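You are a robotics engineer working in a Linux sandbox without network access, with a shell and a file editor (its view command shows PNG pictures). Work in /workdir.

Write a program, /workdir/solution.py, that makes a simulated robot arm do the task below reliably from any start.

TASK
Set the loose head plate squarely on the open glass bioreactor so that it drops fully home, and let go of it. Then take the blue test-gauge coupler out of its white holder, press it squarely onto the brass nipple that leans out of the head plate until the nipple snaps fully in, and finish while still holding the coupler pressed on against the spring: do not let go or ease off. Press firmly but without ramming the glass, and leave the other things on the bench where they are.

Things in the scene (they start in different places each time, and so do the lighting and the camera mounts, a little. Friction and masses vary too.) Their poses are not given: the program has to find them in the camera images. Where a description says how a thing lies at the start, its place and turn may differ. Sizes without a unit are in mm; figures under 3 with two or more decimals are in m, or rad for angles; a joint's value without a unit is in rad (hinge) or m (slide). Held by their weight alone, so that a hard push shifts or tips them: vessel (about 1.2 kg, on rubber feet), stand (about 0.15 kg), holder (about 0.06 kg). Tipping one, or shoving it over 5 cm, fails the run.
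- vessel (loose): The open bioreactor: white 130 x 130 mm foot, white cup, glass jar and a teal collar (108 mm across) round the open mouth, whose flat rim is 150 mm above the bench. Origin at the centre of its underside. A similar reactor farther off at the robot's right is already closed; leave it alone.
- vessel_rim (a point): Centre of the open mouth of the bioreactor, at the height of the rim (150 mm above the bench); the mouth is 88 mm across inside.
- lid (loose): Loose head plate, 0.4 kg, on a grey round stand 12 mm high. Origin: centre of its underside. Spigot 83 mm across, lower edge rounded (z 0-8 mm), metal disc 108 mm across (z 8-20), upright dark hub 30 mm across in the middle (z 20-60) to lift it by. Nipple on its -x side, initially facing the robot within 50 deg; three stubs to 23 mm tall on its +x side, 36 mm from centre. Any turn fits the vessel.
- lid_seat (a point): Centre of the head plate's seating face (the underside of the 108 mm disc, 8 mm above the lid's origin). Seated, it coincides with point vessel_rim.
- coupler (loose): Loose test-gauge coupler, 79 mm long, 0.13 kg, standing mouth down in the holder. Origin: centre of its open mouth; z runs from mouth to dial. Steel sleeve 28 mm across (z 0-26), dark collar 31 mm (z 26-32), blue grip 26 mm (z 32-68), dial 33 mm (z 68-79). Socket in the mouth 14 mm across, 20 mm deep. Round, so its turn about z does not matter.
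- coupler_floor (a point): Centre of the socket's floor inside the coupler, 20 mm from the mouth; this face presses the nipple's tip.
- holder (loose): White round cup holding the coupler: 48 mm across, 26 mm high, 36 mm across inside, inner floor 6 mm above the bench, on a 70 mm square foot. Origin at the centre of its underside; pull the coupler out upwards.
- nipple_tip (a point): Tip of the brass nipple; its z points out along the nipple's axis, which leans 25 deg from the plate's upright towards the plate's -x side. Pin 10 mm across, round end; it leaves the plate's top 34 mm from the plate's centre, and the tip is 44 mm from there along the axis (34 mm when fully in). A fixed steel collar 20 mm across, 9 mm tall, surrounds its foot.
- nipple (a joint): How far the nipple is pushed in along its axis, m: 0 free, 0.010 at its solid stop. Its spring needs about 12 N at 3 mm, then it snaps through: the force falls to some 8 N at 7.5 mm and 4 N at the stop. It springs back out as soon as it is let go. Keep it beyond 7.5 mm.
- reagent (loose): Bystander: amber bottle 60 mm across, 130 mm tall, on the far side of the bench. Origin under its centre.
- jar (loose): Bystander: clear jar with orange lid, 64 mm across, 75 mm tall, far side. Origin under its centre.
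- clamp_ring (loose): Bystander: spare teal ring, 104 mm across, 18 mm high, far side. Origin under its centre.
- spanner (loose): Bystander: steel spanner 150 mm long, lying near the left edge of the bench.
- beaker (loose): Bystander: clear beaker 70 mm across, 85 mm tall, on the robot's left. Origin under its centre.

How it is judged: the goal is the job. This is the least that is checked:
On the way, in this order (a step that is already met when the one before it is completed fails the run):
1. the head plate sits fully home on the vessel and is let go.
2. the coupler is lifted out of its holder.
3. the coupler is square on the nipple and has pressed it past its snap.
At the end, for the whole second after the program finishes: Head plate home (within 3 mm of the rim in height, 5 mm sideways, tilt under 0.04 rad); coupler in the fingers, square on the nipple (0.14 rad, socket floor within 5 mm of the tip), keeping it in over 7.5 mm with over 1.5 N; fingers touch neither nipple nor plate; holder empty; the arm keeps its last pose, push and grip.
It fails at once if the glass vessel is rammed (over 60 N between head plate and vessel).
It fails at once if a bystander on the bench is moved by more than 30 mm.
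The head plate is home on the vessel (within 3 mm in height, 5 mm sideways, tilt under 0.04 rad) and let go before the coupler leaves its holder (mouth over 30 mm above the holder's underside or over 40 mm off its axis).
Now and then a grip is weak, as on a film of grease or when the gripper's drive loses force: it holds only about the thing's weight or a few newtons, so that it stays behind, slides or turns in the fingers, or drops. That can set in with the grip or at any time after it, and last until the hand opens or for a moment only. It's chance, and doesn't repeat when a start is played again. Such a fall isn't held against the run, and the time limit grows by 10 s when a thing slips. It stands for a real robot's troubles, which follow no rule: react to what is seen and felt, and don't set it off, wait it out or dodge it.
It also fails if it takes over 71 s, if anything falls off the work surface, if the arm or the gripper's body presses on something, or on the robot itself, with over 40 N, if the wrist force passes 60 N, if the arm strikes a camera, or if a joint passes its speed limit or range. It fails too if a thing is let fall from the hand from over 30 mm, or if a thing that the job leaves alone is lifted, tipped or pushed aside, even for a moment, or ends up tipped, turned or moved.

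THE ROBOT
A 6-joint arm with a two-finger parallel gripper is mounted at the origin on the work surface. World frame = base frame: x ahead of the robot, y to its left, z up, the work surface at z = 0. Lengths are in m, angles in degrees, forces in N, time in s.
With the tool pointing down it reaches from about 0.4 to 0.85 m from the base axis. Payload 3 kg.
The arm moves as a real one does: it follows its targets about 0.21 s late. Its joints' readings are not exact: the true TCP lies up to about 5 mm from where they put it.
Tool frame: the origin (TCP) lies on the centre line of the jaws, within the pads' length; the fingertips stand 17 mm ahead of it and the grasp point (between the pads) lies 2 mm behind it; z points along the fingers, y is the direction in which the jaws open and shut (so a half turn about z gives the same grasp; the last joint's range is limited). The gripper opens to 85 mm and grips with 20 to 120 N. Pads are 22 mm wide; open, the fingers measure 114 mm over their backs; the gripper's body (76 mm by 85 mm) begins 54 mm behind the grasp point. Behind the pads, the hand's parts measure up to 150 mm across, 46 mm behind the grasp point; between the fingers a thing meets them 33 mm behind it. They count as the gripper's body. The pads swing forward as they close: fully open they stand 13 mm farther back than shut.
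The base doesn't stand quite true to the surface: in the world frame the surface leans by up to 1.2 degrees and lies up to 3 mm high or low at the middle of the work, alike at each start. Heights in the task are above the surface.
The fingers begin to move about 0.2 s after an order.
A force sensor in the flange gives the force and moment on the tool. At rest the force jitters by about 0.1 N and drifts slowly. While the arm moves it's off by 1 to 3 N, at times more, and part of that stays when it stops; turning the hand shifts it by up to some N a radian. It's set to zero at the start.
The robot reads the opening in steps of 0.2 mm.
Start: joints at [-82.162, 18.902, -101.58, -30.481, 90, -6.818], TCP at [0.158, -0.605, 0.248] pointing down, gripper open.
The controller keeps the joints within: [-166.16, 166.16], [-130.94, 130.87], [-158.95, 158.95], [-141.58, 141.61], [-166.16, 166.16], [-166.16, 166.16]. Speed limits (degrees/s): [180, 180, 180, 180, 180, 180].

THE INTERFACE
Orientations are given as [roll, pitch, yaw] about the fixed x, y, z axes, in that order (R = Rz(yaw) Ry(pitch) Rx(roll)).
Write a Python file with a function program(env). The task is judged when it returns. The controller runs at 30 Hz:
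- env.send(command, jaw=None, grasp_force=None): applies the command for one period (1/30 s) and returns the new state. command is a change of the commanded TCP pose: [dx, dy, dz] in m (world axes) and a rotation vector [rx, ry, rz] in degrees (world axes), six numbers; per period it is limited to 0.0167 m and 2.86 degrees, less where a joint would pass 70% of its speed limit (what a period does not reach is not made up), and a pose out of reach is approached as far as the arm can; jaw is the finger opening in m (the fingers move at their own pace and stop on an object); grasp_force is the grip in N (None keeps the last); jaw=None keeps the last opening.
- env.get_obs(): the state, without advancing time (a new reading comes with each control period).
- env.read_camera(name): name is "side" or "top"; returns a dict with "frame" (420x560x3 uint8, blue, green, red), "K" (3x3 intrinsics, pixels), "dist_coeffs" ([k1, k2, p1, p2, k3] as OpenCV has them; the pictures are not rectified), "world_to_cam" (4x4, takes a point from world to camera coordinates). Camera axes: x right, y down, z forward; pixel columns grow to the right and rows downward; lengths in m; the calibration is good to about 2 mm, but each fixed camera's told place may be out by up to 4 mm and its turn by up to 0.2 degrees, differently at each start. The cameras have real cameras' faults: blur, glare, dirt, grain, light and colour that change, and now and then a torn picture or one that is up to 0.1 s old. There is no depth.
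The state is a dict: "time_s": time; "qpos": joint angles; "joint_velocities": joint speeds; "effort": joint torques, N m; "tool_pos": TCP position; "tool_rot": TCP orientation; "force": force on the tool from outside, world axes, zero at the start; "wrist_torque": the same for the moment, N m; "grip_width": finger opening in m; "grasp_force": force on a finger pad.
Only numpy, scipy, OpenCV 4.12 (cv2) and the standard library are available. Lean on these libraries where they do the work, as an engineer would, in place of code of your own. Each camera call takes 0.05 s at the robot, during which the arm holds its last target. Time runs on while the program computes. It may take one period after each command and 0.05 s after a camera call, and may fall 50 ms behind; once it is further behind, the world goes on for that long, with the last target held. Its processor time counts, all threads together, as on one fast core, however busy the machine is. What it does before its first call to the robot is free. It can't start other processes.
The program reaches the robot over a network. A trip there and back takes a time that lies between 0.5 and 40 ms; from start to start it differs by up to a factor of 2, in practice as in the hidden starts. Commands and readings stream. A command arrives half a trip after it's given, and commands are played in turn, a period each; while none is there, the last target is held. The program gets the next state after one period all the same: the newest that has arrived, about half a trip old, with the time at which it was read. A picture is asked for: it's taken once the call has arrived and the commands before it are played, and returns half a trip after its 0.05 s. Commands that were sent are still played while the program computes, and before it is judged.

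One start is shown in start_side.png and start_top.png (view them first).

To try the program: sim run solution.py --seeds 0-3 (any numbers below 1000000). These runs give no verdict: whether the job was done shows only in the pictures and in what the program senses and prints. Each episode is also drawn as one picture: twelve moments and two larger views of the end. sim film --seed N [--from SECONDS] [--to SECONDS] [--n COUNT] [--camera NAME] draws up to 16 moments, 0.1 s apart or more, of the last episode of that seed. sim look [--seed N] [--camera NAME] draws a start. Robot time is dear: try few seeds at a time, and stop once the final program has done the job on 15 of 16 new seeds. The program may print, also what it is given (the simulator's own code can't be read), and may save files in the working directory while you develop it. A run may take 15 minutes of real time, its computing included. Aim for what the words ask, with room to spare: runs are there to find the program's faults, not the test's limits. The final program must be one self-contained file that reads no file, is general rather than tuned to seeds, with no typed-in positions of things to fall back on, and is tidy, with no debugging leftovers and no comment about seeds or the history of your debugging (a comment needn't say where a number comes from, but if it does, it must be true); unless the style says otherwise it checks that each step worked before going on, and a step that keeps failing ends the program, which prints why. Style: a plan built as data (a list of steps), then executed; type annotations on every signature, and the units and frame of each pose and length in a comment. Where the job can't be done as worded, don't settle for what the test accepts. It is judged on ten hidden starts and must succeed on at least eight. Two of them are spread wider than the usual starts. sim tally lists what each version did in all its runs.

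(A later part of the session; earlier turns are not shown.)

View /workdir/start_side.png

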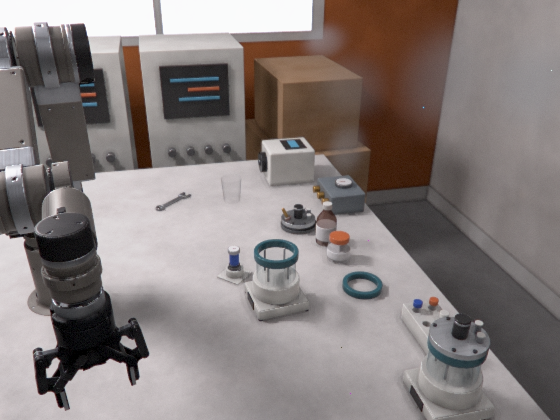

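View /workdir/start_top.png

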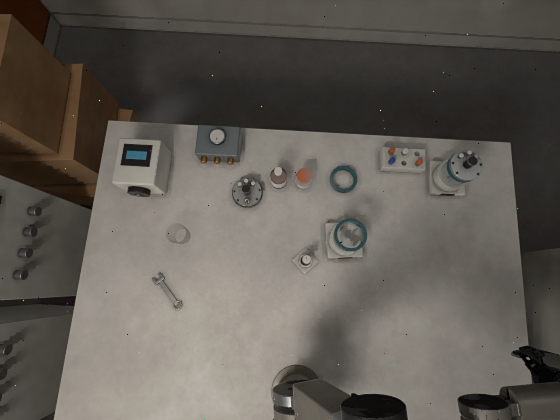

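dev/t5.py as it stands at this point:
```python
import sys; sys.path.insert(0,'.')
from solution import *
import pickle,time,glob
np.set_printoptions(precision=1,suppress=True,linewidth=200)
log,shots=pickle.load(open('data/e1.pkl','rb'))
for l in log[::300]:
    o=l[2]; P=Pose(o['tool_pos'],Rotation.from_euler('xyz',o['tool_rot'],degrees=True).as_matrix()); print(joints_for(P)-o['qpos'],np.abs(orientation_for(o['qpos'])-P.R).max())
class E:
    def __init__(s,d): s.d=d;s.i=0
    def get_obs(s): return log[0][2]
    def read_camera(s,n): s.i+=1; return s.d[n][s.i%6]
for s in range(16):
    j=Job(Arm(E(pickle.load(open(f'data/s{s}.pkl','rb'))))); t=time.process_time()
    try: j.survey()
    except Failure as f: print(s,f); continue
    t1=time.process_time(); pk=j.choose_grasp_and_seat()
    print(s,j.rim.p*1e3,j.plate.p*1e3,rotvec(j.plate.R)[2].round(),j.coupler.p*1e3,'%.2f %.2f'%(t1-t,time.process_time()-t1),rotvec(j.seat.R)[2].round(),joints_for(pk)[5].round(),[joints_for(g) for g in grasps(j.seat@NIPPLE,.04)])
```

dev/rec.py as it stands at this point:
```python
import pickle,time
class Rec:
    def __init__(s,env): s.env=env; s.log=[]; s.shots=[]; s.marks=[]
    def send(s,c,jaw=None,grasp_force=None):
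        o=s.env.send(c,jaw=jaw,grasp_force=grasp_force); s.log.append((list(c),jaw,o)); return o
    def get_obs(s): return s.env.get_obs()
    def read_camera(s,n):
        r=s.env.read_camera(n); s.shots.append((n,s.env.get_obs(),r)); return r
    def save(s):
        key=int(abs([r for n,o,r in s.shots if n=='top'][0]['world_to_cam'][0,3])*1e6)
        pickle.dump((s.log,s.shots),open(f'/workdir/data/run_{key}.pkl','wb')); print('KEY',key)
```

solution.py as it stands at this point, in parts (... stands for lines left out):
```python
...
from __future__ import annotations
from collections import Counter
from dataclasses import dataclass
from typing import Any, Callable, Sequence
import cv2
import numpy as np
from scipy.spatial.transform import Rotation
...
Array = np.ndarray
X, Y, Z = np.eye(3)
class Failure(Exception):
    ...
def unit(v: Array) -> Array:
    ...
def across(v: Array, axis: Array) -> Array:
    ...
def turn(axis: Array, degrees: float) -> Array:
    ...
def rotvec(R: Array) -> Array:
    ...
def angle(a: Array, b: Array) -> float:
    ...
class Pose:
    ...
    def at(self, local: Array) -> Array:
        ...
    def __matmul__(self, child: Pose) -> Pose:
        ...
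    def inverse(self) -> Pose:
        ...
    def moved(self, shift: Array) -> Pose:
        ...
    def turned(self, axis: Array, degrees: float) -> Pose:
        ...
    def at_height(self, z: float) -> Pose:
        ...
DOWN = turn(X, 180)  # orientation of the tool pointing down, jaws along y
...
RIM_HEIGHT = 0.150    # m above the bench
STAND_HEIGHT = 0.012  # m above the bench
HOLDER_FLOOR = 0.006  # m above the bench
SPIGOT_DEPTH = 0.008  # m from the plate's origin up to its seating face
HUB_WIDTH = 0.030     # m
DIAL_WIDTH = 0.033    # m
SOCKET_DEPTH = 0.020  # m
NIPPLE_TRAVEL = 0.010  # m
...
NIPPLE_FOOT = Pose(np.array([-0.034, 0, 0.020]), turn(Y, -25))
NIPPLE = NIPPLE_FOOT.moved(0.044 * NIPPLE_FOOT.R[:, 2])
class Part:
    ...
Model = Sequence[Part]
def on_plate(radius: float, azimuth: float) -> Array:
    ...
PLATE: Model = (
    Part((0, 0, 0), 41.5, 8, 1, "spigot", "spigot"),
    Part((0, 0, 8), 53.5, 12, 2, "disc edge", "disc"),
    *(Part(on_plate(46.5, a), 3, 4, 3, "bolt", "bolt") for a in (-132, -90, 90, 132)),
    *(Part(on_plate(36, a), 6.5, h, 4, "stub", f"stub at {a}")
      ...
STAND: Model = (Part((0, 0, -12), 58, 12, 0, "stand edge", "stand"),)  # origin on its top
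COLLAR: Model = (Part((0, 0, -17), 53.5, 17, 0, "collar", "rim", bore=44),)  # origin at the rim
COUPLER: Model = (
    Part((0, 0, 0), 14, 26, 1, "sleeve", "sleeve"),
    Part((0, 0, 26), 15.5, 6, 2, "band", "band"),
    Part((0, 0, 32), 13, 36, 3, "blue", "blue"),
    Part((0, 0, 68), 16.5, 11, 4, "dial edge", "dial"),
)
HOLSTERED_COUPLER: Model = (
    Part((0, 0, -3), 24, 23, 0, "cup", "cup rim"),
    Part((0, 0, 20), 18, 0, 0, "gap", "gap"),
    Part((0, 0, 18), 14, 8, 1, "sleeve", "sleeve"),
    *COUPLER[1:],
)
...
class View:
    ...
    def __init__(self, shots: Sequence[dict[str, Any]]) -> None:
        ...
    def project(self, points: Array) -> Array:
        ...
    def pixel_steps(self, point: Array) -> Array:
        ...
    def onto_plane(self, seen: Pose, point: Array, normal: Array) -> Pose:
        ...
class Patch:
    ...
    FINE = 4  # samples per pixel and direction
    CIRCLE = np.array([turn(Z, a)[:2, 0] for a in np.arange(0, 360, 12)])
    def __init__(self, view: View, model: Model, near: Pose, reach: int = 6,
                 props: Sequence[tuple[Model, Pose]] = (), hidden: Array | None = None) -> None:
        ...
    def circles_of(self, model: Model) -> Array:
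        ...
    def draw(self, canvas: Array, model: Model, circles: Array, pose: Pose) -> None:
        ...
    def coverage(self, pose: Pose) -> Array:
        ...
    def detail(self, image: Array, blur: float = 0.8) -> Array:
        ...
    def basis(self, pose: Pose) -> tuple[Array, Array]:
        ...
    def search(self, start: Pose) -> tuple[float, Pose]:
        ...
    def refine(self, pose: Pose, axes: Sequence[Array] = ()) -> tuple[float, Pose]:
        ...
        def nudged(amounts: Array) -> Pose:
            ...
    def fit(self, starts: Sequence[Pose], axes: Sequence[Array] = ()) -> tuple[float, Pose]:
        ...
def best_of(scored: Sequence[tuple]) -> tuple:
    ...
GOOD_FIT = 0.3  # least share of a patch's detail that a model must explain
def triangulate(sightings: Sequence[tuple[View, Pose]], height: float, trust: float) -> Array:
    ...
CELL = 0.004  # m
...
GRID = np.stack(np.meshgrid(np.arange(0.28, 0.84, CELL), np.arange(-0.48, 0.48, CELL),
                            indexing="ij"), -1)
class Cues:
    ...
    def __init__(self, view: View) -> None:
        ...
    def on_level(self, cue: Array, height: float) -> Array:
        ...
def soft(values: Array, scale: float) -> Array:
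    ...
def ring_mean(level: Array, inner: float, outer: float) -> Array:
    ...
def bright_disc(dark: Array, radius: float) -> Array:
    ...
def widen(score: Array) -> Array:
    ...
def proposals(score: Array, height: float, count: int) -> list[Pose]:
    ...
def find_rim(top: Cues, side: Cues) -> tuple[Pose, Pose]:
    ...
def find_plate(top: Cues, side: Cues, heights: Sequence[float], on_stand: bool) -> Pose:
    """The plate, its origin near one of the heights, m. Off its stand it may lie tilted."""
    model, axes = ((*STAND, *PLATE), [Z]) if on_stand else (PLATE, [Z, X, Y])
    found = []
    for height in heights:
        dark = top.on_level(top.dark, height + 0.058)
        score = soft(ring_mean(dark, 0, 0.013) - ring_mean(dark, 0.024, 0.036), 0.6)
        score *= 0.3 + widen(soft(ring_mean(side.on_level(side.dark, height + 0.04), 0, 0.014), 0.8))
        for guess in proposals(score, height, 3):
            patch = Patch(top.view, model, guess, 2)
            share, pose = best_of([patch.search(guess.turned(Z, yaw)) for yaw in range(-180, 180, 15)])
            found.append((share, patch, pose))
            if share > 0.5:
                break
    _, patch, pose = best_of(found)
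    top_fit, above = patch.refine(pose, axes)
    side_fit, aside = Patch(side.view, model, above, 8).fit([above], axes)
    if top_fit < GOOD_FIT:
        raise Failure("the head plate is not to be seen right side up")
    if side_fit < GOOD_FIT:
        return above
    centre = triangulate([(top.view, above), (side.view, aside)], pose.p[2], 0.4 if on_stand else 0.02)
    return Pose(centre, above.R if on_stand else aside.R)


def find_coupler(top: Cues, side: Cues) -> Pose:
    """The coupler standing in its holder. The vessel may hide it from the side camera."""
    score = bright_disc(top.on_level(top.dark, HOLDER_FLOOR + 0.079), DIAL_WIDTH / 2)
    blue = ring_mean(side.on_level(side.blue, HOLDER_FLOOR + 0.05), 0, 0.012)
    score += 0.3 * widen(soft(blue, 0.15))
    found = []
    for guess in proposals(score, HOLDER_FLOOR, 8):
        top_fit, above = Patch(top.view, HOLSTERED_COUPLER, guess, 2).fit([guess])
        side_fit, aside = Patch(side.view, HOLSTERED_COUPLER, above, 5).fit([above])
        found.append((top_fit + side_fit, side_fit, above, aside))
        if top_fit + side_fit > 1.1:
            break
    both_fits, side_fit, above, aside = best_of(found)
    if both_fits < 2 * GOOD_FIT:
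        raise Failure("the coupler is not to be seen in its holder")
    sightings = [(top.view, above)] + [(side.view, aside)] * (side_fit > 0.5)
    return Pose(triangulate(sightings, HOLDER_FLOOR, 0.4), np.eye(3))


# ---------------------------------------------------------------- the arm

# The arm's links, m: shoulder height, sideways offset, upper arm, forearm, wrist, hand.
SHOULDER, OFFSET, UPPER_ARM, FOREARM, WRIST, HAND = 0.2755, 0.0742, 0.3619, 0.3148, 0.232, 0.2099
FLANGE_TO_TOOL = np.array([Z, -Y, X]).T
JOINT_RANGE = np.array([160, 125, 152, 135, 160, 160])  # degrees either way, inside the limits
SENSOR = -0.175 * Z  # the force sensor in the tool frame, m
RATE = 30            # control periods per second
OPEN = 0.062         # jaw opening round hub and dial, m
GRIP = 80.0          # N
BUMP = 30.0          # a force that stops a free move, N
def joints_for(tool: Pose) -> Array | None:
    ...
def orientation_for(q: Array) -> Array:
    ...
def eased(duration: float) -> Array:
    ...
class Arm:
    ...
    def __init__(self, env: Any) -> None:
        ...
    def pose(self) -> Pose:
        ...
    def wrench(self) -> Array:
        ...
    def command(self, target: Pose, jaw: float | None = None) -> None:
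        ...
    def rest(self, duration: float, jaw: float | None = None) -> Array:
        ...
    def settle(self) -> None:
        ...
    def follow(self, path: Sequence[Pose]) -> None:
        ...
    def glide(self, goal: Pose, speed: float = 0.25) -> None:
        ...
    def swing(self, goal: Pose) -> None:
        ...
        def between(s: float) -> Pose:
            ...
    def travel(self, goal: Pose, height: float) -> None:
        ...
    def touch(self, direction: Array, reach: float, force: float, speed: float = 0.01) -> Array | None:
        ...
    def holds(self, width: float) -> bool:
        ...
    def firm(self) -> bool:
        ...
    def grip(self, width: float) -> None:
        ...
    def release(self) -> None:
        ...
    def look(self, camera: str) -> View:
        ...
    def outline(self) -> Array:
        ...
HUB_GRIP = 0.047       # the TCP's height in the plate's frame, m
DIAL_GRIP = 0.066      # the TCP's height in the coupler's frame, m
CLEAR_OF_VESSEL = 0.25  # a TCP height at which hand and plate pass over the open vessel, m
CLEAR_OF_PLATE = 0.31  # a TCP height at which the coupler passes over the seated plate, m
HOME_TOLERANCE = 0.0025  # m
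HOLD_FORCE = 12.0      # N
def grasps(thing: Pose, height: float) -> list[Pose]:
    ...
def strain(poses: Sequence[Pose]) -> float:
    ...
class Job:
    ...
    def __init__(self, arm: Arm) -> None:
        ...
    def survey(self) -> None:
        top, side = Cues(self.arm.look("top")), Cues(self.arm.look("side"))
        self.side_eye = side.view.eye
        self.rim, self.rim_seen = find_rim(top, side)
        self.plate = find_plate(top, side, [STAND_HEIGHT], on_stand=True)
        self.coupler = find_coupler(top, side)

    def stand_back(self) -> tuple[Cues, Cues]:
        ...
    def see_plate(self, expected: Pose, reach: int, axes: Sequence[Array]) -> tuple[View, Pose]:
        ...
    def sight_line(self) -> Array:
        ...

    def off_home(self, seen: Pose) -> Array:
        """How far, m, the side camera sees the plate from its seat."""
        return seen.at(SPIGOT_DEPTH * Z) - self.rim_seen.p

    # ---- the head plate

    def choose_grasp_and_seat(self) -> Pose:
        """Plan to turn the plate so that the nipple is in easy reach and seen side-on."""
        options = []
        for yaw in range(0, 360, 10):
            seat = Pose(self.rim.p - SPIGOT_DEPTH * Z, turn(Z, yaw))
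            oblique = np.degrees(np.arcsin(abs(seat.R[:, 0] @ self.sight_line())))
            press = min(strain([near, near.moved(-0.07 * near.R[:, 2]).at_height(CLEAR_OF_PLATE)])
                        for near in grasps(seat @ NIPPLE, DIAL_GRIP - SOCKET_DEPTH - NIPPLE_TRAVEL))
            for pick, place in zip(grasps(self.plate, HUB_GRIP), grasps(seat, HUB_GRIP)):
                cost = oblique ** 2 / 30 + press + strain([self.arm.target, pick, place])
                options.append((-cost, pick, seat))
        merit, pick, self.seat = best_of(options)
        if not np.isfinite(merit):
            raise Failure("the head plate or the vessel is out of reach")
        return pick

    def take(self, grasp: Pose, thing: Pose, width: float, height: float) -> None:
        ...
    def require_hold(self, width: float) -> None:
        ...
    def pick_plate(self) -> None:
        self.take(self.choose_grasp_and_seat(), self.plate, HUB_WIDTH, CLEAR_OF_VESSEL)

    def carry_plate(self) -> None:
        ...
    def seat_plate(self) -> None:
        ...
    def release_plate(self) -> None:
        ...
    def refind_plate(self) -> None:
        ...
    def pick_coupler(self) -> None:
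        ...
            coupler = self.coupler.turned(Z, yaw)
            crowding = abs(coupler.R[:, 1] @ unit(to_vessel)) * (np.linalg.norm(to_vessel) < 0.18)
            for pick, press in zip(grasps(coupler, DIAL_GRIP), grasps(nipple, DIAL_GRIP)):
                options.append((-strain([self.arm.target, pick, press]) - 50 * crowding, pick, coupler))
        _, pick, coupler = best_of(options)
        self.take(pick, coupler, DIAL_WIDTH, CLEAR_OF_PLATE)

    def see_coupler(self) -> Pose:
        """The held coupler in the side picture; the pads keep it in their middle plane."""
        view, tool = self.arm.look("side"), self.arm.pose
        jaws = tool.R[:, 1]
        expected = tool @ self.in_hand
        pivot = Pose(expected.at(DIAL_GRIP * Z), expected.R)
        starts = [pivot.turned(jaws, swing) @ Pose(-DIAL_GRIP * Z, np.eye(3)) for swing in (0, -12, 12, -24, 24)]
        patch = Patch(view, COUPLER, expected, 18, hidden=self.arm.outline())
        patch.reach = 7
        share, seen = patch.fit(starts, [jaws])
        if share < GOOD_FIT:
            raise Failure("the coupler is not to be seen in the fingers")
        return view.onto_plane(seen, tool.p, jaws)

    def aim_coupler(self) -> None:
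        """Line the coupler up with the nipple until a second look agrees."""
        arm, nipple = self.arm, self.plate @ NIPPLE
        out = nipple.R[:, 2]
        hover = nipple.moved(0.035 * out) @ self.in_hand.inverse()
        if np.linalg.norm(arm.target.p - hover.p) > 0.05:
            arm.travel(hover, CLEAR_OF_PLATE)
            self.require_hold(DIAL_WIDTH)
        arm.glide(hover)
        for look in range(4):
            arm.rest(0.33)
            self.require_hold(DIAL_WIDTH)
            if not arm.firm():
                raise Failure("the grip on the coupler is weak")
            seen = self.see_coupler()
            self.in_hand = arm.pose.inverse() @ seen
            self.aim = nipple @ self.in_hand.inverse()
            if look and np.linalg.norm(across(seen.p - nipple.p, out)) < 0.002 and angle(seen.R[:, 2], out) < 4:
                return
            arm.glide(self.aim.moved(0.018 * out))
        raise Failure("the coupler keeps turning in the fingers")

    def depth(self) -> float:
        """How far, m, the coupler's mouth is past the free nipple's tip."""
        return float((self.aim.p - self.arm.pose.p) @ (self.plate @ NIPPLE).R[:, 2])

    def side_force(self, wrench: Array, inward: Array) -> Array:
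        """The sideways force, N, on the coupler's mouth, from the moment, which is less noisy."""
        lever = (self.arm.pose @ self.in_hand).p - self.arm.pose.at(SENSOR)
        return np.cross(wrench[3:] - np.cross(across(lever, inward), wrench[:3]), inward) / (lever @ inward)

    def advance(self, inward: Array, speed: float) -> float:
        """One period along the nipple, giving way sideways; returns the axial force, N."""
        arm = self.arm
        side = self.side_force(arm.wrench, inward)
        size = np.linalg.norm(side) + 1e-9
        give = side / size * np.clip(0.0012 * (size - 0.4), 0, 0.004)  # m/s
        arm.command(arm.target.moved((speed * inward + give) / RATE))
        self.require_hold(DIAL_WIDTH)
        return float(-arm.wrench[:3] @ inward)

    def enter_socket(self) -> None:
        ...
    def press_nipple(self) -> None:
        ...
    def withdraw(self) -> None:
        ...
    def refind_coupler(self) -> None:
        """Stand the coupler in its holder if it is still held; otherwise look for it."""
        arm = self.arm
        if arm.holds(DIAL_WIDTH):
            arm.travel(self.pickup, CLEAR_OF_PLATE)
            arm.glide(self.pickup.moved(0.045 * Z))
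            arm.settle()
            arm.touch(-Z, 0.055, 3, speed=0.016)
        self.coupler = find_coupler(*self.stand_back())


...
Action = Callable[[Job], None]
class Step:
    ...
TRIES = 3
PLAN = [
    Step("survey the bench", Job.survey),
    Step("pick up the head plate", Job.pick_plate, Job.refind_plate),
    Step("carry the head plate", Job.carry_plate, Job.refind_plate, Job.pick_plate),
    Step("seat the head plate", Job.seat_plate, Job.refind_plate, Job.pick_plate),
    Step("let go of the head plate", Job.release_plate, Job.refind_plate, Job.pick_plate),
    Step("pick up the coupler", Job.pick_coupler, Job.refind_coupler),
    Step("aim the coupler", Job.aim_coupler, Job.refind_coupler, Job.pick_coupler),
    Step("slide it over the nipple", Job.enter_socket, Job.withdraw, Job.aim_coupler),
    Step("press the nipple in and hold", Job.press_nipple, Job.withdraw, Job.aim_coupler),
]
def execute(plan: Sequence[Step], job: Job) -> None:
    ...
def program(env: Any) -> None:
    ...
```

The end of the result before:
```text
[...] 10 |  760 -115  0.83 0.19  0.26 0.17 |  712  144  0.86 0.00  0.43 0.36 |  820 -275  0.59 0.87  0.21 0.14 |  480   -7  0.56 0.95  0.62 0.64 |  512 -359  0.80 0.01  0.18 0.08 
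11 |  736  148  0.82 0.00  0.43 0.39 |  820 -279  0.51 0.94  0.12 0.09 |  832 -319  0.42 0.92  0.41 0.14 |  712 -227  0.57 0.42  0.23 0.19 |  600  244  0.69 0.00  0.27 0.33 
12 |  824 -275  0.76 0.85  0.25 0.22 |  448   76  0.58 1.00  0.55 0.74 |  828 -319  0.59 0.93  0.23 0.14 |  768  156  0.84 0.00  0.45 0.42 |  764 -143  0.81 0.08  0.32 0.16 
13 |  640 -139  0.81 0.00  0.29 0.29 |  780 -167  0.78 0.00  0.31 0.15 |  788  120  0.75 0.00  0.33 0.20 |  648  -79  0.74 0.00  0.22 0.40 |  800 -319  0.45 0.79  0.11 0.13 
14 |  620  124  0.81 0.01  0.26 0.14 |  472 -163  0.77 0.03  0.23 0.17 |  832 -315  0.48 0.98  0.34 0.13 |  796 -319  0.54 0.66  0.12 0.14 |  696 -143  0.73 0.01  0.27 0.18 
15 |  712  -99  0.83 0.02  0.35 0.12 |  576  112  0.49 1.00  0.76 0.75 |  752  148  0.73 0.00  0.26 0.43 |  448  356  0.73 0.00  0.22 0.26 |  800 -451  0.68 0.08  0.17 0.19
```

```bash
cd /workdir; cat > dev/t6.py <<'E'
import sys; sys.path.insert(0,'.')
from solution import *
import pickle
np.set_printoptions(precision=1,suppress=True,linewidth=200)
for s in range(16):
    d=pickle.load(open(f'data/s{s}.pkl','rb')); top,side=Cues(View(d['top'][1:4])),Cues(View(d['side'][3:6]))
    dark=top.on_level(top.dark, HOLDER_FLOOR + 0.079)
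    a = bright_disc(dark, DIAL_WIDTH / 2)
    sl=np.hypot(cv2.Sobel(dark,-1,0,1),cv2.Sobel(dark,-1,1,0))
    near=ring_mean(sl,.013,.021); far=ring_mean(sl,.03,.055); inn=ring_mean(sl,0,.008)
    a=a*near/(near+far+inn+.02)*1.5
    blue = ring_mean(side.on_level(side.blue, HOLDER_FLOOR + 0.05), 0, 0.012)
    b= widen(soft(blue, 0.15))
    print(s,end=' ')
    for g in proposals(a+.2*b, HOLDER_FLOOR, 5):
        i=tuple(np.rint((g.p[:2]-GRID[0,0])/CELL).astype(int))
        tf, above = Patch(top.view, HOLSTERED_COUPLER, g, 2).fit([g])
        sf, aside = Patch(side.view, HOLSTERED_COUPLER, above, 5).fit([above])
        print('| %4d %4d  %.2f %.2f  %.2f %.2f'%(*g.p[:2]*1e3,a[i],b[i],tf,sf),end=' ')
    print()
E
OMP_NUM_THREADS=1 python3 dev/t6.py
```

```text
0 |  792  116  0.83 0.00  0.33 0.23 |  796 -323  0.57 0.66  0.18 0.15 |  424   44  0.42 0.99  0.48 0.76 |  828 -279  0.40 0.73  0.21 0.13 |  584 -231  0.54 0.00  0.17 0.08 
1 |  448   36  0.69 0.95  0.67 0.42 |  744   88  0.80 0.00  0.43 0.34 |  460 -147  0.63 0.01  0.36 0.25 |  816 -319  0.43 0.99  0.31 0.14 |  576  188  0.53 0.08  0.19 0.36 
2 |  760  104  0.76 0.00  0.31 0.39 |  504    4  0.50 0.99  0.63 0.60 |  588 -259  0.64 0.00  0.24 0.22 |  648  224  0.57 0.00  0.31 0.51 |  772  408  0.53 0.16  0.08 0.24 
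3 |  756  180  0.73 0.00  0.43 0.17 |  432    0  0.53 0.98  0.47 0.75 |  656  112  0.61 0.14  0.25 0.15 |  628  148  0.61 0.14  0.23 0.53 |  804 -367  0.56 0.00  0.16 0.12 
4 |  748  188  0.97 0.00  0.51 0.34 |  428   88  0.77 0.01  0.51 0.72 |  816 -323  0.48 0.96  0.33 0.28 |  580 -347  0.55 0.00  0.28 0.04 |  560 -287  0.53 0.00  0.22 0.18 
5 |  736  144  0.77 0.00  0.29 0.40 |  412 -127  0.67 0.00  0.36 0.41 |  504  196  0.62 0.00  0.38 0.32 |  456   48  0.42 0.91  0.61 0.18 |  820  424  0.51 0.43  0.07 0.21 
6 |  792  128  0.93 0.00  0.47 0.19 |  540  -35  0.76 0.73  0.78 0.76 |  544  288  0.63 0.00  0.25 0.28 |  484  296  0.61 0.00  0.23 0.19 |  824 -279  0.41 0.97  0.19 0.17 
7 |  504  436  0.69 0.12  0.35 0.17 |  420  -47  0.51 0.89  0.70 0.74 |  760   92  0.59 0.02  0.38 0.35 |  820 -279  0.44 0.74  0.19 0.13 |  620  220  0.58 0.01  0.19 0.33 
8 |  424  -87  0.74 0.98  0.72 0.74 |  752  124  0.79 0.00  0.39 0.42 |  596 -147  0.64 0.00  0.27 0.25 |  532  304  0.60 0.14  0.28 0.39 |  560  280  0.60 0.11  0.29 0.37 
9 |  504  -31  0.84 0.97  0.78 0.76 |  716  112  0.81 0.00  0.35 0.45 |  796 -323  0.59 0.69  0.17 0.18 |  644  280  0.56 0.13  0.31 0.33 |  820 -275  0.40 0.72  0.16 0.13 
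10 |  716  144  0.90 0.00  0.43 0.36 |  480   -7  0.50 0.95  0.62 0.64 |  460 -335  0.65 0.06  0.35 0.29 |  820 -275  0.47 0.87  0.21 0.14 |  512 -359  0.57 0.01  0.18 0.08 
11 |  736  148  0.89 0.00  0.43 0.39 |  820 -279  0.41 0.94  0.12 0.09 |  600  244  0.56 0.00  0.27 0.33 |  716 -227  0.40 0.43  0.27 0.19 |  784 -407  0.48 0.01  0.16 0.14 
12 |  772  156  0.88 0.00  0.45 0.42 |  824 -279  0.58 0.95  0.25 0.22 |  448   76  0.50 1.00  0.55 0.74 |  816 -323  0.46 0.86  0.23 0.22 |  564  324  0.59 0.05  0.37 0.40 
13 |  788  120  0.77 0.00  0.33 0.20 |  640 -139  0.67 0.00  0.29 0.29 |  652  -79  0.63 0.00  0.26 0.37 |  500    8  0.35 0.91  0.61 0.73 |  536  264  0.51 0.01  0.22 0.22 
14 |  788  132  0.72 0.00  0.40 0.29 |  472 -167  0.68 0.03  0.23 0.17 |  620  128  0.64 0.01  0.27 0.15 |  796 -319  0.47 0.66  0.12 0.14 |  500 -111  0.56 0.04  0.21 0.15 
15 |  576  112  0.56 1.00  0.76 0.75 |  756  148  0.72 0.00  0.42 0.27 |  796 -319  0.49 0.28  0.12 0.21 |  500  332  0.55 0.00  0.19 0.32 |  448  360  0.53 0.00  0.22 0.26
```

```bash
cd /workdir; cat > dev/t6.py <<'E'
import sys; sys.path.insert(0,'.')
from solution import *
import pickle
np.set_printoptions(precision=1,suppress=True,linewidth=200)
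for s in range(16):
    d=pickle.load(open(f'data/s{s}.pkl','rb')); top,side=Cues(View(d['top'][1:4])),Cues(View(d['side'][3:6]))
    rim=find_rim(top,side)[0]; pl=find_plate(top,side,[.012],True)
    dark=top.on_level(top.dark, HOLDER_FLOOR + 0.079)
    a = bright_disc(dark, DIAL_WIDTH / 2)
    a*=1-soft(ring_mean(np.abs(dark),.022,.04)-.1,.3)
    blue = ring_mean(side.on_level(side.blue, HOLDER_FLOOR + 0.05), 0, 0.012)
    b= widen(soft(blue, 0.15))
    S=a+.4*b
    for t in (rim,pl): S[np.linalg.norm(GRID-t.p[:2],axis=2)<.09]=0
    print(s,end=' ')
    for g in proposals(S, HOLDER_FLOOR, 5):
        i=tuple(np.rint((g.p[:2]-GRID[0,0])/CELL).astype(int))
        tf, above = Patch(top.view, HOLSTERED_COUPLER, g, 2).fit([g])
        sf, aside = Patch(side.view, HOLSTERED_COUPLER, above, 5).fit([above])
        print('| %4d %4d  %.2f %.2f  %.2f %.2f'%(*g.p[:2]*1e3,a[i],b[i],tf,sf),end=' ')
    print()
    if s==11: cv2.imwrite('/tmp/z.png',cv2.resize(np.hstack([dark*600+100,a*250,b*250])[::-1].clip(0,255).astype(np.uint8),None,fx=2.5,fy=2.5))
E
OMP_NUM_THREADS=1 python3 dev/t6.py
```

View /tmp/z.png

```text
0 |  424   44  0.42 0.99  0.48 0.76 |  800 -319  0.41 0.85  0.18 0.14 |  828 -279  0.43 0.73  0.21 0.13 |  820  428  0.56 0.38  0.04 0.21 |  708 -443  0.71 0.00  0.33 0.03 
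1 |  448   36  0.47 0.95  0.67 0.42 |  816 -319  0.41 0.99  0.31 0.14 |  832 -315  0.38 0.99  0.31 0.14 |  700 -439  0.70 0.00  0.32 0.03 |  532 -107  0.53 0.39  0.22 0.16 
2 |  520  -31  0.41 0.92  0.27 0.16 |  516    4  0.38 0.99  0.64 0.59 |  824 -279  0.36 0.86  0.15 0.14 |  628  392  0.51 0.49  0.08 0.18 |  780 -472  0.51 0.44  0.11 0.10 
3 |  432    0  0.42 0.98  0.47 0.75 |  444  -43  0.37 0.89  0.05 0.65 |  716  336  0.49 0.54  0.09 0.24 |  416  -43  0.30 0.98  0.08 0.63 |  716  236  0.50 0.48  0.03 0.16 
4 |  428   88  0.73 0.01  0.51 0.72 |  816 -323  0.33 0.96  0.33 0.28 |  824 -279  0.44 0.63  0.23 0.13 |  636 -255  0.67 0.01  0.26 0.08 |  420 -323  0.66 0.00  0.07 0.07 
5 |  820 -275  0.45 0.79  0.16 0.14 |  784 -476  0.55 0.46  0.12 0.10 |  820  424  0.55 0.43  0.07 0.21 |  456   48  0.35 0.91  0.61 0.18 |  824 -323  0.35 0.81  0.30 0.17 
6 |  540  -35  0.63 0.73  0.78 0.76 |  820 -279  0.46 0.94  0.18 0.17 |  740 -407  0.68 0.03  0.19 0.06 |  632  276  0.58 0.07  0.39 0.21 |  820 -323  0.29 0.75  0.23 0.12 
7 |  504  436  0.73 0.12  0.35 0.17 |  416  -47  0.41 0.89  0.68 0.73 |  824 -283  0.39 0.86  0.19 0.13 |  680  444  0.42 0.45  0.07 0.27 |  360  420  0.55 0.00  0.11 0.38 
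8 |  424  -87  0.57 0.98  0.72 0.74 |  612  412  0.56 0.53  0.16 0.27 |  416 -131  0.37 0.99  0.08 0.25 |  532  448  0.50 0.57  0.10 0.25 |  300  276  0.49 0.49  0.27 0.35 
9 |  504  -31  0.67 0.97  0.78 0.76 |  796 -319  0.56 0.76  0.17 0.18 |  820 -275  0.55 0.72  0.16 0.13 |  804 -275  0.51 0.60  0.14 0.21 |  820  428  0.56 0.47  0.06 0.25 
10 |  480   -7  0.50 0.95  0.62 0.64 |  820 -275  0.50 0.87  0.21 0.14 |  708 -443  0.71 0.00  0.36 0.03 |  436 -255  0.60 0.22  0.31 0.06 |  796 -319  0.38 0.64  0.16 0.13 
11 |  820 -279  0.51 0.94  0.12 0.09 |  832 -319  0.42 0.92  0.41 0.14 |  736  148  0.66 0.00  0.43 0.39 |  452   28  0.25 0.99  0.51 0.55 |  784 -407  0.60 0.01  0.16 0.14 
12 |  448   76  0.51 1.00  0.55 0.74 |  460   56  0.49 0.97  0.05 0.74 |  624  456  0.49 0.58  0.22 0.26 |  824 -279  0.32 0.95  0.25 0.22 |  828 -315  0.27 0.98  0.23 0.13 
13 |  500    8  0.31 0.91  0.61 0.73 |  800 -319  0.35 0.79  0.11 0.13 |  776 -463  0.49 0.39  0.12 0.07 |  720 -443  0.62 0.02  0.34 0.07 |  800 -271  0.49 0.28  0.17 0.12 
14 |  420   64  0.38 0.97  0.27 0.72 |  836 -315  0.37 0.97  0.28 0.27 |  648  200  0.49 0.45  0.16 0.21 |  428   48  0.28 0.96  0.09 0.71 |  800 -323  0.32 0.80  0.11 0.14 
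15 |  572  112  0.40 1.00  0.75 0.76 |  584   56  0.34 0.86  0.07 0.49 |  492  448  0.44 0.53  0.16 0.33 |  556   48  0.31 0.78  0.07 0.36 |  496  468  0.38 0.55  0.19 0.34
```

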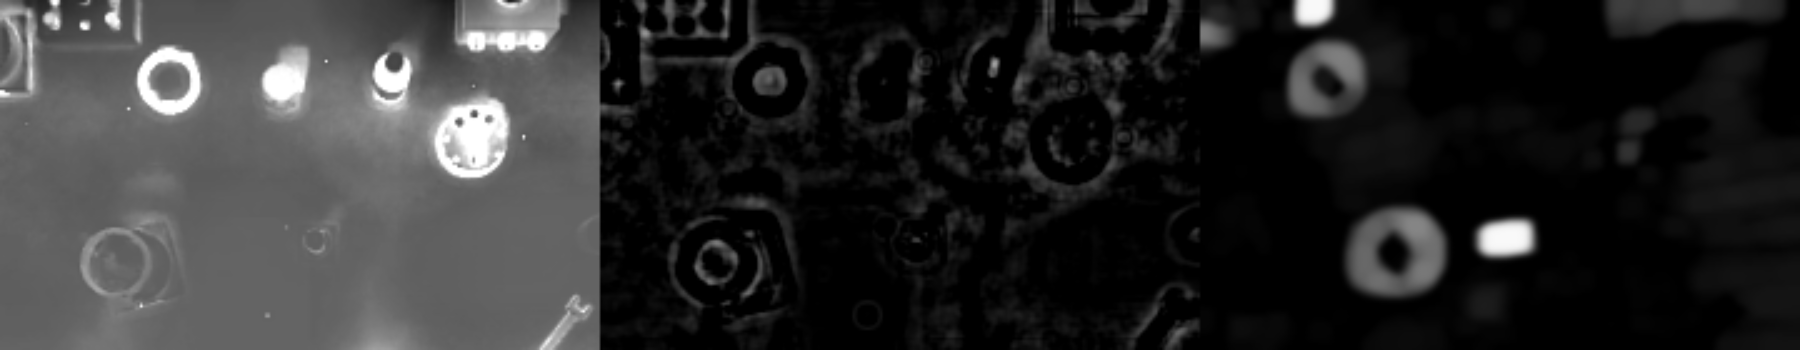

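```bash
cd /workdir; python3 - <<'E'
s=open('solution.py').read()
a=s.index('def find_coupler('); b=s.index('# ---------------------------------------------------------------- the arm')
s=s[:a]+'''def find_coupler(top: Cues, side: Cues, taken: Sequence[Pose]) -> Pose:
    """The coupler in its holder, away from the places taken. The side view may be blocked."""
    dark = top.on_level(top.dark, HOLDER_FLOOR + 0.079)
    plain_around = 1 - soft(ring_mean(np.abs(dark), 0.022, 0.04) - 0.1, 0.3)
    blue = ring_mean(side.on_level(side.blue, HOLDER_FLOOR + 0.05), 0, 0.012)
    score = bright_disc(dark, DIAL_WIDTH / 2) * plain_around + 0.4 * widen(soft(blue, 0.15))
    score[np.linalg.norm(GRID, axis=2) > 0.84] = 0
    for thing in taken:
        score[np.linalg.norm(GRID - thing.p[:2], axis=2) < 0.09] = 0
    found = []
    for guess in proposals(score, HOLDER_FLOOR, 10):
        top_fit, above = Patch(top.view, HOLSTERED_COUPLER, guess, 3).fit([guess])
        side_fit, aside = Patch(side.view, HOLSTERED_COUPLER, above, 5).fit([above])
        cue = score[tuple(np.rint((guess.p[:2] - GRID[0, 0]) / CELL).astype(int))]
        found.append((1.5 * top_fit + side_fit + cue, top_fit, side_fit, above, aside))
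        if top_fit > 0.45 and side_fit > 0.6:
            break
    _, top_fit, side_fit, above, aside = best_of(found)
    if top_fit < 0.55 and side_fit < 0.55:
        raise Failure("the coupler is not to be seen in its holder")
    sightings = [(top.view, above)] + [(side.view, aside)] * (side_fit > 0.5)
    return Pose(triangulate(sightings, HOLDER_FLOOR, 0.4), np.eye(3))


'''+s[b:]
s=s.replace("find_coupler(top, side)\n","find_coupler(top, side, [self.rim, self.plate])\n").replace("find_coupler(*self.stand_back())","find_coupler(*self.stand_back(), [self.rim])")
s=s.replace('''            share, pose = best_of([patch.search(guess.turned(Z, yaw)) for yaw in range(-180, 180, 15)])
            found.append((share, patch, pose))
            if share > 0.5:
                break
    _, patch, pose = best_of(found)
    top_fit, above = patch.refine(pose, axes)
''','''            turns = [patch.search(guess.turned(Z, yaw)) for yaw in range(-180, 180, 10)]
            found += [(*patch.refine(pose, axes), height)
                      for _, pose in sorted(turns, key=lambda entry: -entry[0])[:4]]
            if best_of(found)[0] > 0.5:
                break
    top_fit, above, height = best_of(found)
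''').replace("], pose.p[2], 0.4 if","], height, 0.4 if")
open('solution.py','w').write(s)
E
OMP_NUM_THREADS=1 python3 dev/t5.py | cut -c1-110
cat > dev/tail.py <<'E'

# ======== development wrapper ========
np.set_printoptions(precision=1,suppress=True,linewidth=200)
_E=[None]; _T=[]
def _t(): return _E[0].env.get_obs()['time_s']
def _wrap(step):
    return step
_ex=execute
def _trace(cls,name,fmt):
    f=getattr(cls,name)
    def g(self,*a,**k):
        r=f(self,*a,**k); s=fmt(self,r,*a)
        if s is not None: print('%5.1f %s %s'%(_t(),name,s))
        return r
    setattr(cls,name,g)
def _fit(self,r,*a):
    _T.append((_t(),self.view.image,self.corner,self.width,self.height,self.view.project(r[1].at(self.circles[:,:2])),self.usable,r[0])) if self.usable.min()==0 or self.backdrop.any() else None
    _E[0].share=r[0]
_trace(Patch,'refine',_fit)
_trace(Job,'see_plate',lambda j,r,*a:'fit %.2f off %s rot %s'%(_E[0].share,j.off_home(r[1])*1e3,rotvec(r[1].R@j.seat.R.T)))
_trace(Job,'see_coupler',lambda j,r:'fit %.2f innip %s ang %.1f hand %s'%(_E[0].share,(j.plate@NIPPLE).inverse().at(r.p)*1e3,angle(r.R[:,2],(j.plate@NIPPLE).R[:,2]),j.arm.pose.inverse().at(r.p)*1e3))
_trace(Arm,'touch',lambda a,r,*x:None if r is None else '%s %s at %s'%(r[:3],r[3:]*100,a.pose.p*1e3))
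_trace(Job,'side_force',lambda j,r,*x:None)
_trace(Job,'withdraw',lambda j,r:'')
_trace(Job,'choose_grasp_and_seat',lambda j,r:'rim %s plate %s %s seat %.0f'%(j.rim.p*1e3,j.plate.p*1e3,rotvec(j.plate.R),rotvec(j.seat.R)[2]))
_enter=Job.enter_socket
_prog=program
def program(env):
    env=_E[0]=Rec(env)
    try: _prog(env)
    finally:
        g=np.array([(o['time_s'],o['grasp_force'],o['grip_width'],(j if j is not None else -1)) for c,j,o in env.log])
        weak=(g[:,1]>.5)&(g[:,1]<40)&(np.abs(np.gradient(g[:,2]))<1e-4)
        w=g[weak,0]
        if len(w)>6: print('weak at',np.unique(w.round(0)),'force',np.median(g[weak,1]))
        key=int(abs([r for n,o,r in env.shots if n=='top'][0]['world_to_cam'][0,3])*1e6)
        pickle.dump((env.log,env.shots,_T),open(f'/workdir/data/run_{key}.pkl','wb')); print('KEY',key)
E
cat > dev/go.sh <<'E'
#!/bin/bash
cd /workdir; cat solution.py dev/rec.py dev/tail.py $2 > dev/w.py
sim run dev/w.py --seeds $1 > /tmp/o 2>&1
python3 - <<'P'
import re,os
t=open('/tmp/o').read()
for b in re.split(r'(?m)^(?=seed \d+:)',t):
    s=re.match(r'seed (\d+):',b); k=re.search(r'KEY (\d+)',b)
    if s and k: os.rename(f'data/run_{k[1]}.pkl',f'data/r{s[1]}.pkl')
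print(re.sub(r'(?m)^\s*(KEY.*|printed:)\n','',t))
P
E
chmod +x dev/go.sh; time dev/go.sh 0-3
```

```text
[-0.  0.  0.  0. -0. -0.] 2.8765878568037806e-13
[-0.  0.  0.  0. -0. -0.] 2.503552920529728e-13
[-0.  0.  0.  0.  0. -0.] 2.974823078844002e-13
[-0.  0.  0. -0.  0. -0.] 2.9747523346522475e-13
[-0.  0.  0.  0.  0. -0.] 2.9766196018438107e-13
0 [655.1 151.7 147.9] [ 625.  -234.2    7.9] -54.0 [420.4  44.    2.6] 0.27 0.03 -20.0 27.0 [array([  14.3,   
1 [ 463.8 -168.9  141.9] [592.3 227.8   6.6] 13.0 [445.6  36.6   6. ] 0.48 0.04 180.0 1.0 [None, array([-21.8,
2 [629.  189.9 150.6] [ 627.7 -256.1   11.6] -33.0 [510.2   3.9   5.7] 0.41 0.03 -10.0 4.0 [array([  16.5,   2
3 [618.8 114.1 145.5] [ 608.5 -269.7    8.1] 15.0 [431.5  -1.5   1.9] 0.23 0.04 -10.0 -45.0 [array([   8.2,   
4 [ 523.8 -280.7  142.7] [605.1 208.7   9.3] -21.0 [426.6  88.    1.8] 0.22 0.04 -20.0 33.0 [array([ -40.9,   
5 [ 405.5 -148.   146.5] [531.1 229.3  12.9] -12.0 [456.   49.2   6. ] 0.52 0.03 180.0 28.0 [array([-22. ,  11
6 [510.9 288.1 149.4] [ 698.8 -134.7   11.8] 21.0 [544.1 -36.3   5.6] 0.21 0.04 -10.0 -38.0 [array([  32.6,   
7 [589.2 279.1 149.1] [ 584.  -145.4   10.2] -33.0 [417.  -49.3   3.8] 0.23 0.03 -10.0 11.0 [array([  27.2,   
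8 [552.7 299.5 146.4] [ 603.  -196.5    8.3] -27.0 [426.7 -89.1   1.4] 0.25 0.03 -10.0 2.0 [array([  31.2,   2
9 [627.4 240.4 150.1] [ 650.9 -240.2    9.6] -56.0 [502.2 -32.8   3.8] 0.20 0.04 -10.0 30.0 [array([  21.7,   
10 [ 475.  -337.8  146.1] [527.7 204.7  12.7] -16.0 [478.9  -2.2   5.3] 0.23 0.03 -10.0 30.0 [array([ -53.8,  
11 [ 415.5 -279.7  146.5] [629.9 287.1  13.5] -7.0 [456.5  22.6   5.4] 0.39 0.03 170.0 25.0 [array([-34.8,  21
12 [563.9 336.7 148.8] [ 620.8 -160.6    8.9] 25.0 [449.2  75.9   2.9] 0.21 0.03 -10.0 -46.0 [array([  33.9,  
13 [ 636.1 -103.5  146. ] [521.9 307.7   9.2] 46.0 [498.1   7.5   2.4] 0.22 0.03 -20.0 -23.0 [array([ -14.5,  
14 [582.5 119.2 144.8] [ 502.2 -156.9    6. ] -28.0 [414.6  62.4   0.2] 0.41 0.03 -10.0 2.0 [array([   9.5,   
15 [473.  337.9 146.1] [ 476.6 -240.5    6.4] 23.0 [575.9 111.5   2.9] 0.21 0.04 170.0 -57.0 [array([  20.2,  
seed 0: ran (70.83 s, 0.78 s of it while the program computed)
  peaks (forces smoothed over 0.04 s; joint_speed as a share of its limit): {'wrist_N': 37.87, 'joint_speed': 0.45}
      0.7 choose_grasp_and_seat rim [655.1 151.7 147.9] plate [ 625.  -234.2    7.9] [  0.    0.  -53.6] seat -20
     10.7 see_plate fit 0.64 off [ 3.1 -0.9 43.7] rot [-0.  -0.   1.1]
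     13.6 touch [-4.1 -0.5 15. ] [-40.9  59.    0.1] at [652.9 152.6 189.1]
     13.8 see_plate fit 0.56 off [ 0.2 -0.1 -9.7] rot [0. 0. 0.]
     15.4 touch [ 2.5 -0.  11. ] [ -1.  -50.1   2.6] at [652. 154. 189.]
     15.6 see_plate fit 0.56 off [-0.4  0.1 -8.7] rot [0. 0. 0.]
     17.3 touch [-8.  -0.8 16.3] [-30.1 156.6   4.4] at [652.  153.9 189.1]
     17.5 see_plate fit 0.67 off [-1.   0.3  2.2] rot [0. 0. 0.]
     19.4 see_plate fit 0.75 off [-0.6  0.1  2.2] rot [-0.1 -0.7  1. ]
    Could not aim the coupler: the coupler is not to be seen in the fingers.
     34.3 touch [-8.1 -6.3 37.9] [-137.2  163.5   -2.9] at [421.9  43.5  69. ]
    Could not aim the coupler: the coupler is not to be seen in the fingers.
     54.9 touch [-5.3 -0.3 36. ] [ 7.2 91.7  1. ] at [422.   43.5  69.2]
    Could not aim the coupler: the coupler is not to be seen in the fingers.
    Giving up: could not aim the coupler in 3 tries.
seed 1: stopped at 71.00 s: out of time (71.0 s, 2.38 s of it while the program computed)
  peaks (forces smoothed over 0.04 s; joint_speed as a share of its limit): {'wrist_N': 28.8, 'joint_speed': 0.49}
    Traceback (most recent call last):
      File "/workdir/dev/w.py", line 1036, in program
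        try: _prog(env)
             ~~~~~^^^^^
      File "/workdir/dev/w.py", line 993, in program
        execute(PLAN, Job(Arm(env)))
        ~~~~~~~^^^^^^^^^^^^^^^^^^^^^
      File "/workdir/dev/w.py", line 979, in execute
        step.action(job)
        ~~~~~~~~~~~^^^^^
      File "/workdir/dev/w.py", line 760, in carry_plate
        arm.glide(arm.target.moved((SPIGOT_DEPTH + 0.005) * Z - self.off_home(seen)), 0.08)
        ~~~~~~~~~^^^^^^^^^^^^^^^^^^^^^^^^^^^^^^^^^^^^^^^^^^^^^^^^^^^^^^^^^^^^^^^^^^^^^^^^^^
      File "/workdir/dev/w.py", line 553, in glide
        self.follow([start.moved(s * shift).turned(spin, s) for s in eased(duration)])
        ~~~~~~~~~~~^^^^^^^^^^^^^^^^^^^^^^^^^^^^^^^^^^^^^^^^^^^^^^^^^^^^^^^^^^^^^^^^^^^
      File "/workdir/dev/w.py", line 540, in follow
        self.command(pose)
        ~~~~~~~~~~~~^^^^^^
      File "/workdir/dev/w.py", line 522, in command
        self.state = self.env.send(change, jaw=jaw, grasp_force=GRIP)
                     ~~~~~~~~~~~~~^^^^^^^^^^^^^^^^^^^^^^^^^^^^^^^^^^^
      File "/workdir/dev/w.py", line 1000, in send
        o=s.env.send(c,jaw=jaw,grasp_force=grasp_force); s.log.append((list(c),jaw,o)); return o
    Over: ended
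    
    During handling of the above exception, another exception occurred:
    
    Traceback (most recent call last):
      File "/workdir/dev/w.py", line 1043, in program
        pickle.dump((env.log,env.shots,_T),open(f'/workdir/data/run_{key}.pkl','wb')); print('KEY',key)
        ~~~~~~~~~~~^^^^^^^^^^^^^^^^^^^^^^^^^^^^^^^^^^^^^^^^^^^^^^^^^^^^^^^^^^^^^^^^^^
    OSError: [Errno 27] File too large
      0.9 choose_grasp_and_seat rim [ 463.8 -168.9  141.9] plate [592.3 227.8   6.6] [ 0.   0.  13.3] seat 180
     15.0 see_plate fit 0.66 off [-8.1  1.5 55.1] rot [0.1 0.8 0.5]
     17.7 touch [-3.8 -1.7 13.5] [-30.5  25.6   7. ] at [ 472.3 -171.5  181.4]
     17.9 see_plate fit 0.66 off [ 0.1 -0.   4.7] rot [0. 0. 0.]
     19.6 touch [ 0.7 -0.3  5.6] [  2.9 -26.8  -0.3] at [ 469.3 -169.8  181.7]
     19.8 see_plate fit 0.64 off [-2.9  0.5  5.8] rot [0. 0. 0.]
     21.8 touch [-7.7 -0.7 16.4] [-8.4 91.6  9.4] at [ 466.3 -173.5  181. ]
     22.0 see_plate fit 0.55 off [-5.1  0.9  2.3] rot [0. 0. 0.]
     23.6 touch [ 2.2 -0.7  6.2] [ -7.  -69.2  -3.7] at [ 462.7 -173.7  181.2]
     23.8 see_plate fit 0.48 off [-8.7  1.6  1.9] rot [0. 0. 0.]
     25.8 touch [-7.7 -0.1 17.7] [18.4 87.4  9. ] at [ 459.5 -175.4  180.9]
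     26.0 see_plate fit 0.50 off [-11.5   2.1   0.2] rot [0. 0. 0.]
     27.6 touch [ 2.6 -1.1  4.8] [-23.2 -77.7  -5.2] at [ 456.  -176.1  181.1]
     27.9 see_plate fit 0.52 off [-14.4   2.6  -0.4] rot [0. 0. 0.]
    Could not seat the head plate: the head plate does not drop into the mouth.
     30.1 touch [-5.2  0.4 19. ] [48.6  2.8 11.6] at [ 453.5 -177.4  180.6]
     36.0 choose_grasp_and_seat rim [ 463.8 -168.9  141.9] plate [ 445.8 -170.8  129.5] [ -0.4   0.9 179.7] seat 170
     43.4 see_plate fit 0.36 off [ 0.  -0.  58.2] rot [-0.1 -0.3  0.3]
     45.5 touch [-2.2  1.1 13.9] [58.1 21.4  4.2] at [ 464.5 -169.6  185.3]
     45.6 see_plate fit 0.33 off [-0.4  0.1 12.2] rot [0. 0. 0.]
     47.6 touch [-4.   0.7 20.8] [64.5 47.4  4.5] at [ 463.4 -172.8  185.1]
     47.8 see_plate fit 0.34 off [-0.7  0.1 10. ] rot [0. 0. 0.]
     49.7 touch [-5.2  0.3 15.6] [38.4 88.8  1.8] at [ 461.8 -175.3  185. ]
     49.9 see_plate fit 0.38 off [-2.   0.4  7.9] rot [0. 0. 0.]
     51.8 touch [-6.9  0.6 13.6] [ 19.8 119.   -1.2] at [ 460.2 -178.3  184.8]
     52.0 see_plate fit 0.39 off [-2.7  0.5  5.9] rot [0. 0. 0.]
     53.5 touch [ 2.3 -1.1 11.2] [-41.2 -61.7   0.1] at [ 456.6 -179.1  184.9]
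     53.7 see_plate fit 0.41 off [-6.1  1.1  4.8] rot [0. 0. 0.]
     55.6 touch [-3.6  1.8 18.4] [31.9 26.2  2.1] at [ 453.4 -175.9  184.8]
     55.8 see_plate fit 0.42 off [-9.7  1.7  6.4] rot [0. 0. 0.]
    Could not seat the head plate: the head plate does not drop into the mouth.
     57.9 touch [-3.9  2.8 22.4] [24.2 29.4  0.5] at [ 450.9 -175.9  184.6]
     62.6 choose_grasp_and_seat rim [ 463.8 -168.9  141.9] plate [ 443.7 -165.4  129.7] [ -0.5   0.3 170.4] seat 170
     70.1 see_plate fit 0.31 off [ 1.3 -0.2 58. ] rot [-0.   0.   1.3]
seed 2: ran (42.07 s, 0.84 s of it while the program computed)
  peaks (forces smoothed over 0.04 s; joint_speed as a share of its limit): {'wrist_N': 23.47, 'joint_speed': 0.62}
      0.9 choose_grasp_and_seat rim [629.  189.9 150.6] plate [ 627.7 -256.2   11.6] [  0.    0.  -32.8] seat -10
     11.1 see_plate fit 0.79 off [ 0.9 -0.2 39.3] rot [-0.  -0.2  1.8]
     13.9 touch [-3.3 -0.5 13.9] [-13.   61.4   0.3] at [629.  189.9 193. ]
     14.2 see_plate fit 0.76 off [ 1.3 -0.3  0.9] rot [0. 0. 0.]
     16.0 see_plate fit 0.76 off [ 1.1 -0.5  1.6] rot [ 1.4 -0.9  0.3]
     24.3 see_coupler fit 0.34 innip [-0.2 -1.3 14.3] ang 5.1 hand [-3.2  0.  89.2]
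     25.1 see_coupler fit 0.42 innip [-29.8  -0.2  40.9] ang 21.4 hand [-31.1   0.   63.8]
     26.1 see_coupler fit 0.63 innip [-38.3  -1.1  44.2] ang 22.3 hand [-50.5  -0.   25.2]
    Could not aim the coupler: the coupler is not to be seen in the fingers.
     35.3 touch [-0.4 -2.1 23.5] [-64.4  64.4   5.4] at [540.2  28.   90.8]
    Giving up: the coupler is not to be seen in its holder.
seed 3: ran (63.74 s, 0.9 s of it while the program computed)
  peaks (forces smoothed over 0.04 s; joint_speed as a share of its limit): {'wrist_N': 30.93, 'joint_speed': 0.64}
      0.7 choose_grasp_and_seat rim [618.8 114.1 145.5] plate [ 608.5 -269.7    8.1] [ 0.   0.  14.9] seat -10
     10.6 see_plate fit 0.71 off [ 1.3 -0.4 42.5] rot [-0.3 -1.4  0.7]
     13.5 touch [-3.  -0.1 14.1] [68.5 50.7 12.9] at [618.2 114.1 189.1]
     13.7 see_plate fit 0.72 off [-0.5  0.1  0.7] rot [0. 0. 0.]
     15.5 see_plate fit 0.73 off [ 0.  -0.1  0.4] rot [ 0.4 -0.7  0.3]
     24.1 see_coupler fit 0.41 innip [-4.8 -1.3 34.9] ang 13.1 hand [-7.7  0.  68.5]
    Could not aim the coupler: the coupler is not to be seen in the fingers.
     32.2 touch [-4.9 -1.3 31.9] [-38.7 120.   -0.6] at [433.5  -1.9  68.3]
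     47.2 see_coupler fit 0.37 innip [-1.5  0.5 33.5] ang 4.1 hand [-2.9  0.  71.8]
     48.0 see_coupler fit 0.50 innip [-33.9   0.   10.6] ang 7.2 hand [-36.4   0.   81.3]
     48.9 see_coupler fit 0.59 innip [-37.3  -0.5  20.7] ang 18.1 hand [-70.1  -0.   76.5]
     49.9 see_coupler fit 0.56 innip [-38.3   1.1  20.4] ang 19.1 hand [-108.     0.    62.8]
    Could not aim the coupler: the coupler keeps turning in the fingers.
     57.3 touch [-4.3 -0.2 25.4] [-11.5 106.3   0.9] at [443.5   7.   90.3]
    Giving up: the coupler is not to be seen in its holder.
seed 0 drawn, picture: /workdir/pics/film_21_0.png
seed 1 drawn, picture: /workdir/pics/film_21_1.png
seed 2 drawn, picture: /workdir/pics/film_21_2.png
seed 3 drawn, picture: /workdir/pics/film_21_3.png
4 run


real	1m49.081s
user	0m0.042s
sys	0m0.022s
```

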